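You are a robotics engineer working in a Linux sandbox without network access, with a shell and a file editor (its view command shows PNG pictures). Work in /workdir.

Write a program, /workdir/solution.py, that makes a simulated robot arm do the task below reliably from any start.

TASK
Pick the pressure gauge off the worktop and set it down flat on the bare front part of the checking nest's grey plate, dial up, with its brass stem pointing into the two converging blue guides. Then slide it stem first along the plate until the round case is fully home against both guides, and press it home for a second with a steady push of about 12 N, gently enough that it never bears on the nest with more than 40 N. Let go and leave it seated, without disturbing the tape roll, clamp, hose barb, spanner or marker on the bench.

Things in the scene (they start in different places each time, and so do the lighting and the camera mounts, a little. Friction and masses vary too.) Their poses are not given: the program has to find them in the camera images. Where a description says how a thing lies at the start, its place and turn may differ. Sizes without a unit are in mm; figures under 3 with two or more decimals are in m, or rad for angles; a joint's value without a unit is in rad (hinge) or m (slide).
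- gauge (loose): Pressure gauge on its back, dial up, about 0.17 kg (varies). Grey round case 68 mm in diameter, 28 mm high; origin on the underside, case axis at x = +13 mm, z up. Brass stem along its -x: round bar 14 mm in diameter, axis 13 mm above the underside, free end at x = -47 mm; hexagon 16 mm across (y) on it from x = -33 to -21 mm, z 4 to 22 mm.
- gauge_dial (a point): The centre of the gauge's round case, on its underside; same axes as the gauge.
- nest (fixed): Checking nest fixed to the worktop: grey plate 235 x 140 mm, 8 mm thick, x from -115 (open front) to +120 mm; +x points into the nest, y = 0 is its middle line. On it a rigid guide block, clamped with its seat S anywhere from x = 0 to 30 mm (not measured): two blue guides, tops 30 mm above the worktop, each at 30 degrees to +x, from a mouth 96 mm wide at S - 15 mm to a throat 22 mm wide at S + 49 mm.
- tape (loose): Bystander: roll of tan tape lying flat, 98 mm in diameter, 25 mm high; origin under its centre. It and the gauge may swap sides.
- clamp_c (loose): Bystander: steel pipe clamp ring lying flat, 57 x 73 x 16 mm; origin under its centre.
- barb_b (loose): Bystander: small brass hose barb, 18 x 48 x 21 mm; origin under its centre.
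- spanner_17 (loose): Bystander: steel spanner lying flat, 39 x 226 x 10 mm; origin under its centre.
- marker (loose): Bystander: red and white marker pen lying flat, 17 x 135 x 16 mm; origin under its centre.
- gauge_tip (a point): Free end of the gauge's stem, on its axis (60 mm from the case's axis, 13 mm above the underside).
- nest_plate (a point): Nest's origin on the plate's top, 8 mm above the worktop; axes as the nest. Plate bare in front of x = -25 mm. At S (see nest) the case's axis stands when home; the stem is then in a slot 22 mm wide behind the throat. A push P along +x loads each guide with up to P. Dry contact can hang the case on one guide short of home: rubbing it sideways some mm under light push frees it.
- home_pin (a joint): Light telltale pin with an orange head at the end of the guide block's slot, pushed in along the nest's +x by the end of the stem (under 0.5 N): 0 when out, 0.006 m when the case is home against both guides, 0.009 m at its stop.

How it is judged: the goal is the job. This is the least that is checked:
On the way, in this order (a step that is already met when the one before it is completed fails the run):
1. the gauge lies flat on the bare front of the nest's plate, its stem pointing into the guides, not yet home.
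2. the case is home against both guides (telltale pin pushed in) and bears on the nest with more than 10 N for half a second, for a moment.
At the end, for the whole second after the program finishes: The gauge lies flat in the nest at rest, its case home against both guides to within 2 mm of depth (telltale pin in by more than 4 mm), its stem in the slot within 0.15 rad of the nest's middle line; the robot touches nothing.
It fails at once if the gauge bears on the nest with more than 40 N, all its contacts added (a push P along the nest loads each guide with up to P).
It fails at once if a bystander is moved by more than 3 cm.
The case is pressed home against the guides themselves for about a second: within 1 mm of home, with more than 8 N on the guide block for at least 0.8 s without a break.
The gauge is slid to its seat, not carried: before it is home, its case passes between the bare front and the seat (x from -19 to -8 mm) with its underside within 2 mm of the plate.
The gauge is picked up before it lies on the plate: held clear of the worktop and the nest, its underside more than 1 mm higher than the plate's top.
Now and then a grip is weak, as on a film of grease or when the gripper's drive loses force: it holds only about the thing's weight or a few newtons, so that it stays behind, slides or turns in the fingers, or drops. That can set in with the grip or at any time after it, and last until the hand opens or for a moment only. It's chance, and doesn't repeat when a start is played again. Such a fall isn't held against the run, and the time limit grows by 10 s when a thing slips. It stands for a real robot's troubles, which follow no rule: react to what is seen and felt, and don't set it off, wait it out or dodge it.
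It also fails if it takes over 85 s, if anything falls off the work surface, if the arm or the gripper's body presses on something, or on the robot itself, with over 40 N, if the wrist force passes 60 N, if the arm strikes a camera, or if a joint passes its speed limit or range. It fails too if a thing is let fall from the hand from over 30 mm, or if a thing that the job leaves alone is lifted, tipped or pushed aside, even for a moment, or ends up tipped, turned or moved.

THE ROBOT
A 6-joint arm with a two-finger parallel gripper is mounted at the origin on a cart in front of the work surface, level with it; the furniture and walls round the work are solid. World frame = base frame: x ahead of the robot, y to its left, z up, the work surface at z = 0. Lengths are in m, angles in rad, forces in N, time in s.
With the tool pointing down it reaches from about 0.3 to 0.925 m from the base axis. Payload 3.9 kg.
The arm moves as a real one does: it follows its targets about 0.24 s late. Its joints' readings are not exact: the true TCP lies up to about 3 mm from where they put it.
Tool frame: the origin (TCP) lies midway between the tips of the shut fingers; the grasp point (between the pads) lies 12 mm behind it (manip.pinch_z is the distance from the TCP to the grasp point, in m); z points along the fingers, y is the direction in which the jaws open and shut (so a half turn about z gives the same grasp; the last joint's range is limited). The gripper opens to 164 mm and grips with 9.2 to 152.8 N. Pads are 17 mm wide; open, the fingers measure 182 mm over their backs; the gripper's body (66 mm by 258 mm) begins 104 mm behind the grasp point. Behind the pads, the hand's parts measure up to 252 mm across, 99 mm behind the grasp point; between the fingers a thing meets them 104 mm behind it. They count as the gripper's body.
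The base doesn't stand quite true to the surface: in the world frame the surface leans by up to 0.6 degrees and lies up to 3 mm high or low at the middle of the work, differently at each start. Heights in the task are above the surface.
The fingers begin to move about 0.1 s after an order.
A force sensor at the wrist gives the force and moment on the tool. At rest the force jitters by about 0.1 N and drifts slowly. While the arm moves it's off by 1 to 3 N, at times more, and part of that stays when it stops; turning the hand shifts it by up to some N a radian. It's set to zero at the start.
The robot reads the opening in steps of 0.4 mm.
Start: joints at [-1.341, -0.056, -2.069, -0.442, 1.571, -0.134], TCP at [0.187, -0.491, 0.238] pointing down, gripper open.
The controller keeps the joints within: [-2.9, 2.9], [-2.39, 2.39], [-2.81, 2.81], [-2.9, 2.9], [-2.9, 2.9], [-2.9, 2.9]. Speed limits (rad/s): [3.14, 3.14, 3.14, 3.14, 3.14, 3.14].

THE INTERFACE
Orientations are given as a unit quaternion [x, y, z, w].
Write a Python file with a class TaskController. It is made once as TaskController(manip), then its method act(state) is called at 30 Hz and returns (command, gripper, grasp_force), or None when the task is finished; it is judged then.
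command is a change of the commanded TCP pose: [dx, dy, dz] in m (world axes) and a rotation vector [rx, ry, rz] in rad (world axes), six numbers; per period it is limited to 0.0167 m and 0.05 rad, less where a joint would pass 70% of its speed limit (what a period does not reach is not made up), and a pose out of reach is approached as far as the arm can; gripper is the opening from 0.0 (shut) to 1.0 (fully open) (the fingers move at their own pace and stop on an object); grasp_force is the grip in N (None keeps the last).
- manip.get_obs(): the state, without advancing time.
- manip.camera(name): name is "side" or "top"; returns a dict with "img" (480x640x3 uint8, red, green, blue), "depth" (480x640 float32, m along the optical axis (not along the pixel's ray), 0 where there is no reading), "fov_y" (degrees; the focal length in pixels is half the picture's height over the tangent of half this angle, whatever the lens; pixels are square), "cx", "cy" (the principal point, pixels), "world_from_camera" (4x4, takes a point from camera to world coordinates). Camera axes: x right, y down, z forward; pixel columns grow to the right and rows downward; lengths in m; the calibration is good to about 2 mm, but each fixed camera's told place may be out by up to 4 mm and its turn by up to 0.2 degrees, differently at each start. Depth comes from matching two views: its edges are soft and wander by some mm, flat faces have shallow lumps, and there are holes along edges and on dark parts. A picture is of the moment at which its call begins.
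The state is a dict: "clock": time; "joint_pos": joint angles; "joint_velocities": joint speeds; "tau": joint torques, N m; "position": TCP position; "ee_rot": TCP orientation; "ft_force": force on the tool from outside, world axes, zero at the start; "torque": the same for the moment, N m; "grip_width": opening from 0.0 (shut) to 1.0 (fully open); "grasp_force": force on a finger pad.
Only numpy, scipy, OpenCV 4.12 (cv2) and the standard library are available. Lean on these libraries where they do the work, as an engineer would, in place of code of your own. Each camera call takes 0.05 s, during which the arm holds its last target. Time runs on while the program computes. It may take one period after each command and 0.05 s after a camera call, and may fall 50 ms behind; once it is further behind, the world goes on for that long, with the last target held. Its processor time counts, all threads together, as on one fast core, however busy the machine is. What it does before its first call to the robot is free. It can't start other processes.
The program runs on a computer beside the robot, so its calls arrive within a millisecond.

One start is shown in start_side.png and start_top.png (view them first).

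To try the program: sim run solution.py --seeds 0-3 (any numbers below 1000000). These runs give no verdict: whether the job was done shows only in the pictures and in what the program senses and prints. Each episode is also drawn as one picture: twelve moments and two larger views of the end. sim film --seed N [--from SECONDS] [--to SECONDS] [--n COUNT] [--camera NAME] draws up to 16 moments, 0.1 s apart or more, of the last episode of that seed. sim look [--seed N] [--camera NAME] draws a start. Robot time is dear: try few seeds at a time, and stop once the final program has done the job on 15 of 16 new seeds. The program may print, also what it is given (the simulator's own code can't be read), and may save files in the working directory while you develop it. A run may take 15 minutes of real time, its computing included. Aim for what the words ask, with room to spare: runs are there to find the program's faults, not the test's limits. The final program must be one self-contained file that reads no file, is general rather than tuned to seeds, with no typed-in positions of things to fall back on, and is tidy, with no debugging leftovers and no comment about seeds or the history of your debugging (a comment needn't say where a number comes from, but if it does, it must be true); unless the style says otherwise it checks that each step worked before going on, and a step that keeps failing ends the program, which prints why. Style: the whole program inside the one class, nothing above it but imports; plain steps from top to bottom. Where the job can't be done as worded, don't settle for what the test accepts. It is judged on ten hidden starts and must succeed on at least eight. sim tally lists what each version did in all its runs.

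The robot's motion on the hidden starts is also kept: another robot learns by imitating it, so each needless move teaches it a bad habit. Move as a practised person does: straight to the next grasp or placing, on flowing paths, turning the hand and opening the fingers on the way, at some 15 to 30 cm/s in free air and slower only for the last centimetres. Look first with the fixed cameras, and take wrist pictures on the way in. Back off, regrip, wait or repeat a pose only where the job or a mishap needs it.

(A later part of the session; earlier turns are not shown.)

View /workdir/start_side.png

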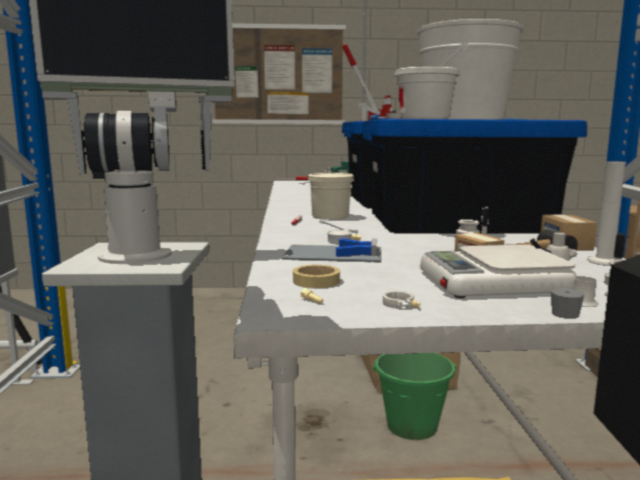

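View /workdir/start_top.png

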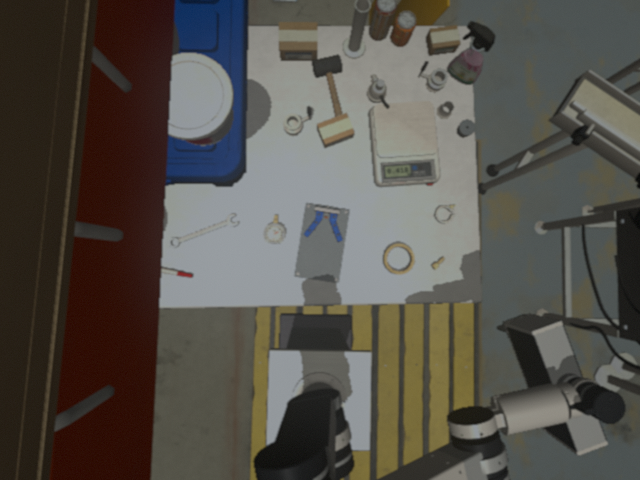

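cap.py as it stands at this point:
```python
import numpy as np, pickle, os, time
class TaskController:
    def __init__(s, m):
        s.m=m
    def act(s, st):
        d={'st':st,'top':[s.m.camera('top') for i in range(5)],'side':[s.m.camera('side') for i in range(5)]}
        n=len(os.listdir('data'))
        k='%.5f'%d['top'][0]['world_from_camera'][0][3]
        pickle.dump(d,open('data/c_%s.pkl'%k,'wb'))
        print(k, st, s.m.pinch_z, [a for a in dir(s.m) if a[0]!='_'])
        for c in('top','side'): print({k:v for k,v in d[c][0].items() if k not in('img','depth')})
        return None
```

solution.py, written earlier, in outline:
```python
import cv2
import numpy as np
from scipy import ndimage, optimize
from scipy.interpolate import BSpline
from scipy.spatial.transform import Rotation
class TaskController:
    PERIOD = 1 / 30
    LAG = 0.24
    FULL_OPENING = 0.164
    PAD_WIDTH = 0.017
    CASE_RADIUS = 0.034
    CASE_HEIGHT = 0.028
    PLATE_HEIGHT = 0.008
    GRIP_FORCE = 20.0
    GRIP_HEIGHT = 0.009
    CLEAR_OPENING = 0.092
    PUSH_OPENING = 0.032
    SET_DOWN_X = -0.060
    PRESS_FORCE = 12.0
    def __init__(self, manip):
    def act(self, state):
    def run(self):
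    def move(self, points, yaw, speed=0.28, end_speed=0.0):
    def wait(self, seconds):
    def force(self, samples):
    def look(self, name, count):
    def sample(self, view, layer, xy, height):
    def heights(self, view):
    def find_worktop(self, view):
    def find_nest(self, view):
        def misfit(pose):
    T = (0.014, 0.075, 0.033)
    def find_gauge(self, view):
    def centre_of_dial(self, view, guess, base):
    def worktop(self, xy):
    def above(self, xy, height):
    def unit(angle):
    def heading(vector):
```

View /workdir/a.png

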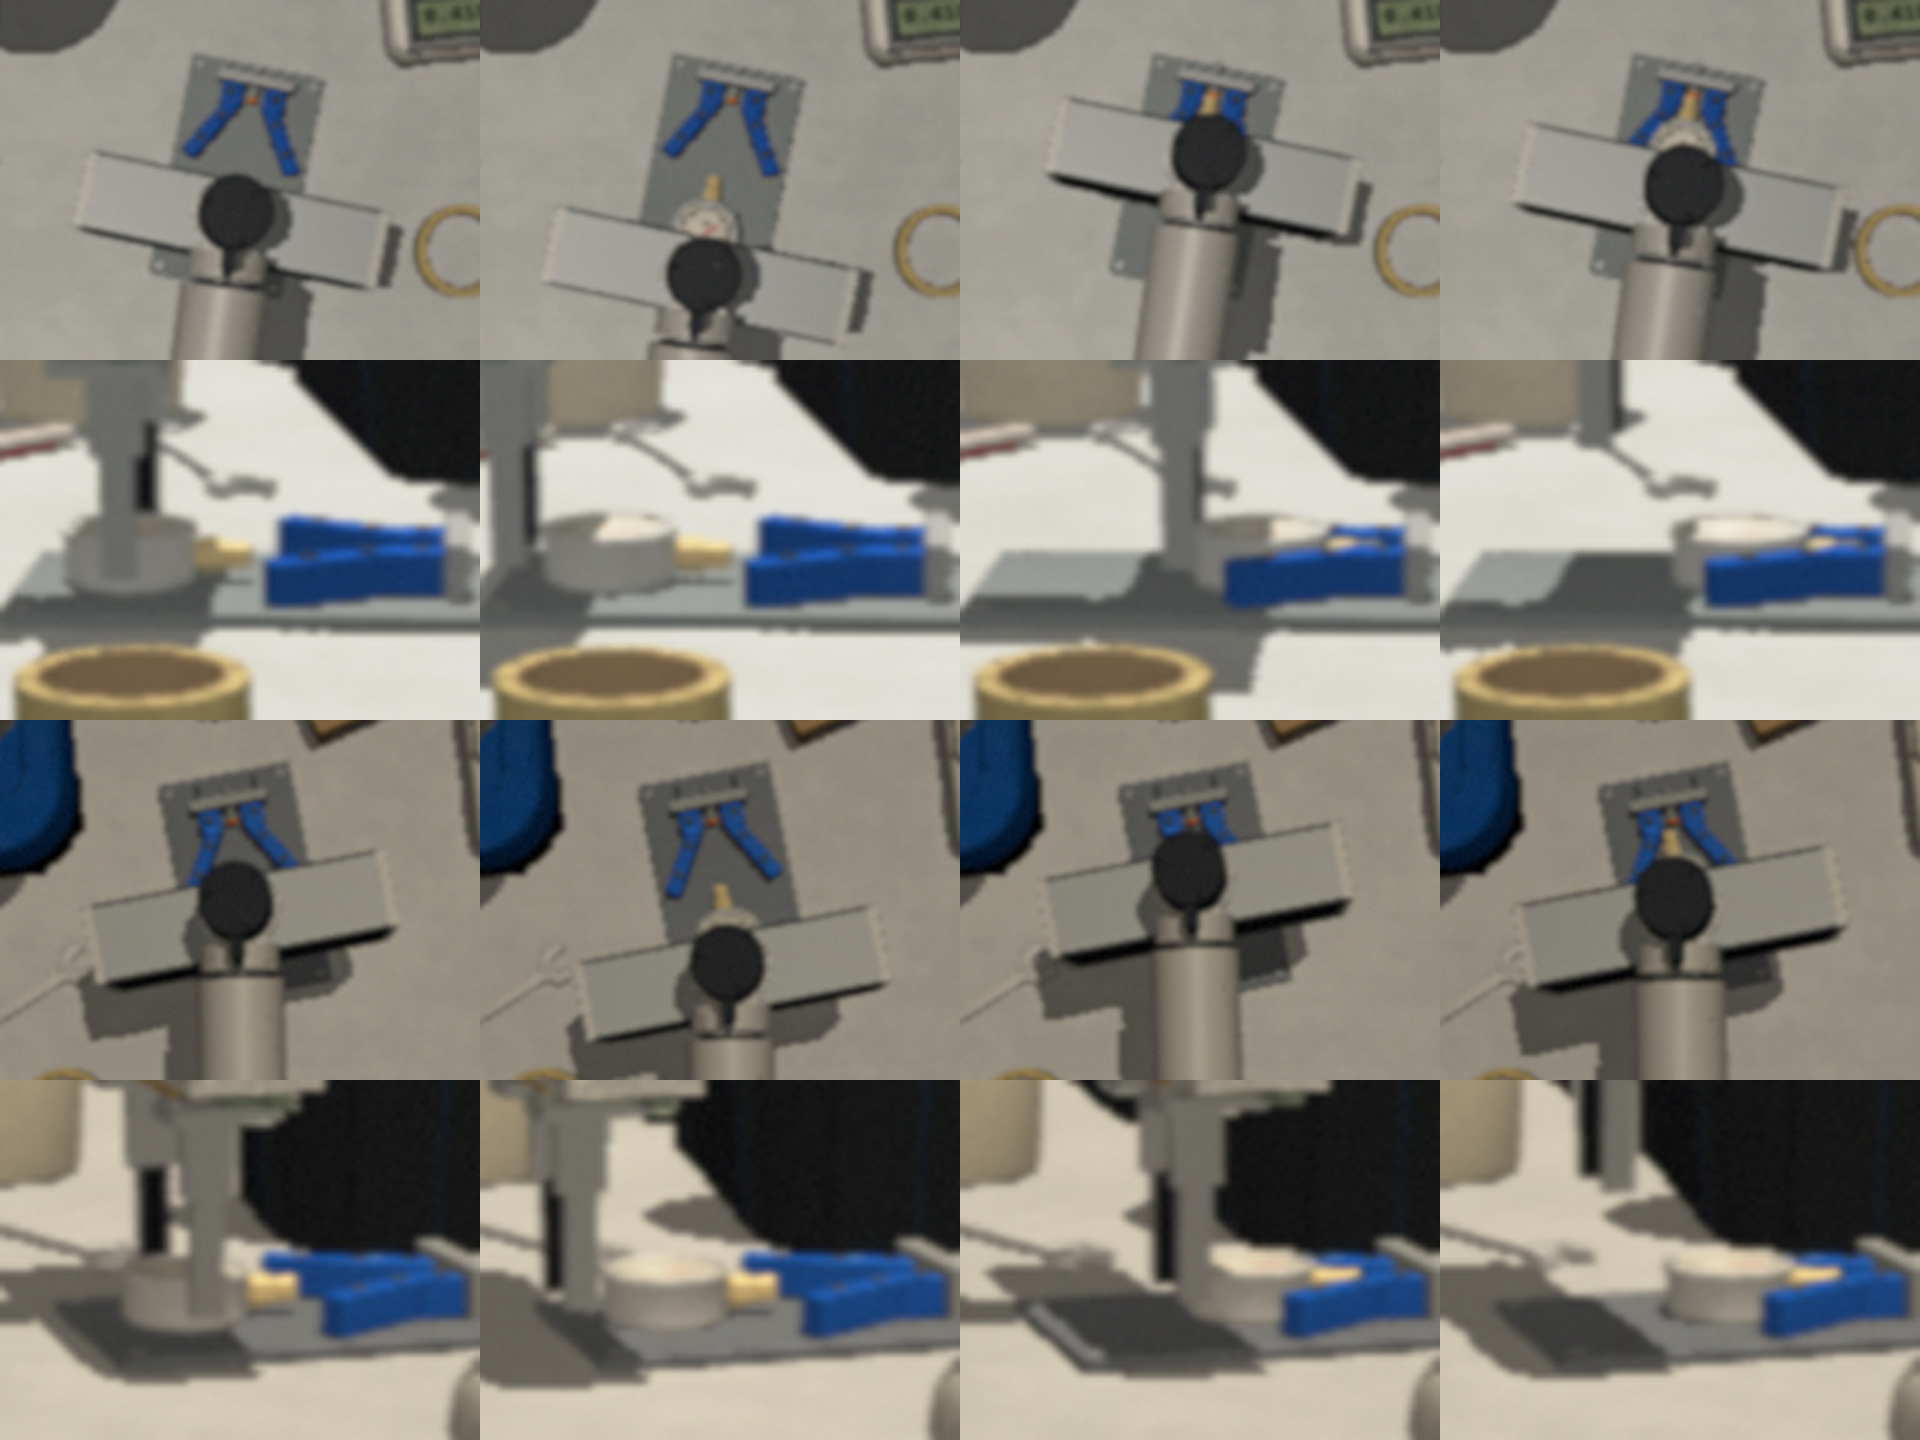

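```bash
cd /workdir; cat > cap.py <<'E'
import pickle
class TaskController:
    def __init__(s, m): s.m=m
    def act(s, st):
        d={'st':st,'top':[s.m.camera('top') for i in range(3)],'side':[s.m.camera('side')]}
        k='%.6f'%d['top'][0]['world_from_camera'][0][3]
        pickle.dump(d,open('data/c_%s.pkl'%k,'wb')); print('K',k)
E
sim run cap.py --seeds 6-25 > o.txt; i=6; for k in $(grep ' K ' o.txt | awk '{print $2}'); do mv data/c_$k.pkl data/s$i.pkl; i=$((i+1)); done
cat > t2.py <<'E'
from solution import *
import pickle,time
np.set_printoptions(precision=3,suppress=True)
class M:
    def __init__(s,d): s.d=d;s.i=0
    def camera(s,n): s.i+=1; return s.d[n][s.i%len(s.d[n])]
T=[]
for i in range(26):
    p=TaskController(M(pickle.load(open(f'data/s{i}.pkl','rb'))));v=p.look('top',3);p.find_worktop(v);p.find_nest(v);c,a,b=p.find_gauge(v)
    print(i,p.seat,np.array([p.nest_yaw,p.seat_x,p.fun]),c,round(a,2),b)
    g=p.grid(.08,.08/120)[:0:-1,:0:-1];xy=c+g[...,:1]*p.unit(a)+g[...,1:]*p.unit(a+np.pi/2)
    x=np.dstack([p.sample(v,v['img'][...,k],xy,.027) for k in (2,1,0)]);x=np.clip((x-x.mean())*2+160,0,255).astype(np.uint8)
    cv2.circle(x,(120,120),51,(0,0,255));cv2.line(x,(120,0),(120,120),(0,0,255));T.append(x)
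    if i==1:
        im=np.full((500,1680,3),255,np.uint8)
        for vv,col in((v,(255,0,0)),(p.look('side',3),(0,0,255))):
            P=vv['points'].reshape(-1,3);P=P[(P[:,0]>.4)&(P[:,0]<.85)&(P[:,1]>0.05)&(P[:,1]<.54)&(P[:,2]>.04)&(P[:,2]<.49)]*1000
            P=P.astype(int);im[499-P[:,2],P[:,0]-400]=col;im[499-P[:,2],P[:,1]+500]=col;im[899-P[:,0],1679-P[:,1]]=col
        im[::100]=150;im[:,::100]=150
cv2.imwrite('a.png',np.vstack([np.hstack(T[5+7*k:12+7*k]) for k in range(3)]+[im]))
E
python3 t2.py
```

View /workdir/a.png

```text
cand 0.9829545454545452 0.7199435180204409 [-0.001  0.002] 0.11527639 0.025078685140172335
0 [ 0.574 -0.008] [-0.197  0.024  0.026] [0.501 0.223] -0.26 0.0
cand 0.9829545454545449 0.7772996234534694 [-0.     0.001] 0.11160377 0.02529650313898819
1 [0.648 0.088] [0.18  0.009 0.034] [ 0.401 -0.313] -0.01 0.0
cand 0.9943181818181814 0.8058768154921996 [0.001 0.001] 0.110708356 0.026513488105662175
2 [0.512 0.072] [-0.158  0.017  0.032] [ 0.487 -0.322] -0.73 0.0
cand 0.988636363636363 0.7677514792899404 [-0.001  0.001] 0.1157478 0.02519773068270185
3 [0.615 0.026] [0.033 0.006 0.022] [0.348 0.261] 0.39 0.0
cand 0.9886363636363634 0.8238636363636359 [-0.003  0.004] 0.13676184 0.025766358814390107
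4 [0.646 0.109] [-0.171  0.02   0.033] [0.375 0.188] 0.47 0.0
cand 0.9999999999999997 0.8950376546530389 [0.002 0.   ] 0.13786499 0.0248307472269309
5 [0.566 0.106] [-0.087  0.002  0.04 ] [0.4   0.265] -0.35 0.0
cand 0.9772727272727267 0.8011363636363632 [-0.004 -0.003] 0.112392865 0.02512863063512588
6 [ 0.509 -0.051] [0.146 0.007 0.023] [0.463 0.309] 0.3 0.0
cand 0.9772727272727267 0.836538461538461 [-0.001  0.001] 0.13928223 0.025119461863465413
7 [0.595 0.047] [-0.109  0.008  0.023] [ 0.421 -0.156] 0.73 0.0
cand 0.9715909090909088 0.8106508875739639 [ 0.002 -0.005] 0.1601205 0.025510574851807695
8 [ 0.618 -0.006] [0.115 0.029 0.062] [0.392 0.266] -0.51 0.0
cand 0.9827864443249055 0.7487224314147388 [0.    0.001] 0.13110219 0.02692896789703495
9 [0.53  0.096] [0.107 0.021 0.026] [ 0.447 -0.129] -0.82 0.0
cand 0.9772727272727268 0.8131387842926303 [-0.002  0.001] 0.102152824 0.02505983915953313
10 [ 0.531 -0.087] [-0.144  0.017  0.032] [0.423 0.215] -0.11 0.0
cand 0.9829545454545452 0.8766473910704677 [0.    0.002] 0.11600535 0.025630198753535706
11 [ 0.583 -0.018] [-0.183  0.004  0.032] [0.433 0.29 ] 0.65 0.0
cand 0.977272727272727 0.8599381387842924 [-0.002  0.   ] 0.1435721 0.026200053605130787
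12 [ 0.64  -0.016] [-0.132  0.011  0.021] [ 0.383 -0.199] 0.79 0.0
cand 0.9715909090909087 0.86740182894029 [0.    0.003] 0.10146694 0.025422713978281594
13 [ 0.554 -0.058] [-0.098  0.002  0.028] [0.571 0.149] 0.26 0.0
cand 0.982786444324905 0.7933700914470141 [-0.     0.001] 0.12415135 0.02485759515931158
14 [0.572 0.059] [0.145 0.02  0.021] [ 0.546 -0.165] 0.4 0.0
cand 0.9943181818181812 0.8402366863905318 [-0.001  0.002] 0.113366306 0.027089008727776965
15 [0.54  0.005] [-0.181  0.017  0.028] [0.418 0.195] -0.0 0.0
cand 0.9999999999999994 0.8026492738031197 [-0.001  0.001] 0.13094646 0.02501237324355481
16 [0.493 0.049] [-0.062  0.019  0.027] [ 0.427 -0.207] -0.62 0.0
cand 0.9659090909090906 0.7342657342657339 [0.    0.001] 0.096692055 0.025894210667176867
17 [0.591 0.005] [-0.053  0.007  0.025] [ 0.399 -0.309] 0.37 0.0
cand 0.9829545454545453 0.7366863905325438 [-0.001  0.   ] 0.11567714 0.02586727599493565
18 [0.616 0.099] [-0.166  0.029  0.027] [ 0.425 -0.325] 0.06 0.0
cand 0.994082840236686 0.8278644432490583 [0.    0.003] 0.13928975 0.025299384964929544
19 [0.618 0.066] [-0.174  0.009  0.027] [ 0.446 -0.102] -0.16 0.0
cand 0.9659090909090905 0.8875739644970408 [-0.001  0.001] 0.1117329 0.026850941796930976
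20 [0.513 0.006] [0.003 0.013 0.04 ] [ 0.451 -0.196] 0.55 0.0
cand 0.9715909090909091 0.8224852071005913 [-0.001  0.002] 0.09484278 0.027354652828263264
21 [0.61  0.031] [-0.163  0.018  0.03 ] [0.488 0.215] 0.51 0.0
cand 0.9713219472834852 0.771584185045723 [-0.001  0.003] 0.14855674 0.025689070581782148
22 [0.63  0.057] [0.059 0.014 0.031] [ 0.438 -0.155] -0.53 0.0
cand 0.9886363636363631 0.7537318450779983 [-0.001  0.001] 0.10458313 0.027290578696917107
23 [ 0.605 -0.049] [-0.154  0.017  0.029] [ 0.457 -0.189] 0.67 0.0
cand 0.9601936525013446 0.8259144701452392 [-0.005 -0.002] 0.1031861 0.02518307661745109
24 [ 0.505 -0.068] [0.002 0.016 0.026] [0.519 0.284] 0.28 0.0
cand 0.9715909090909088 0.8238636363636356 [0.001 0.002] 0.0864533 0.0268722947237851
25 [ 0.493 -0.041] [-0.056  0.     0.037] [0.465 0.161] -1.15 0.0
```

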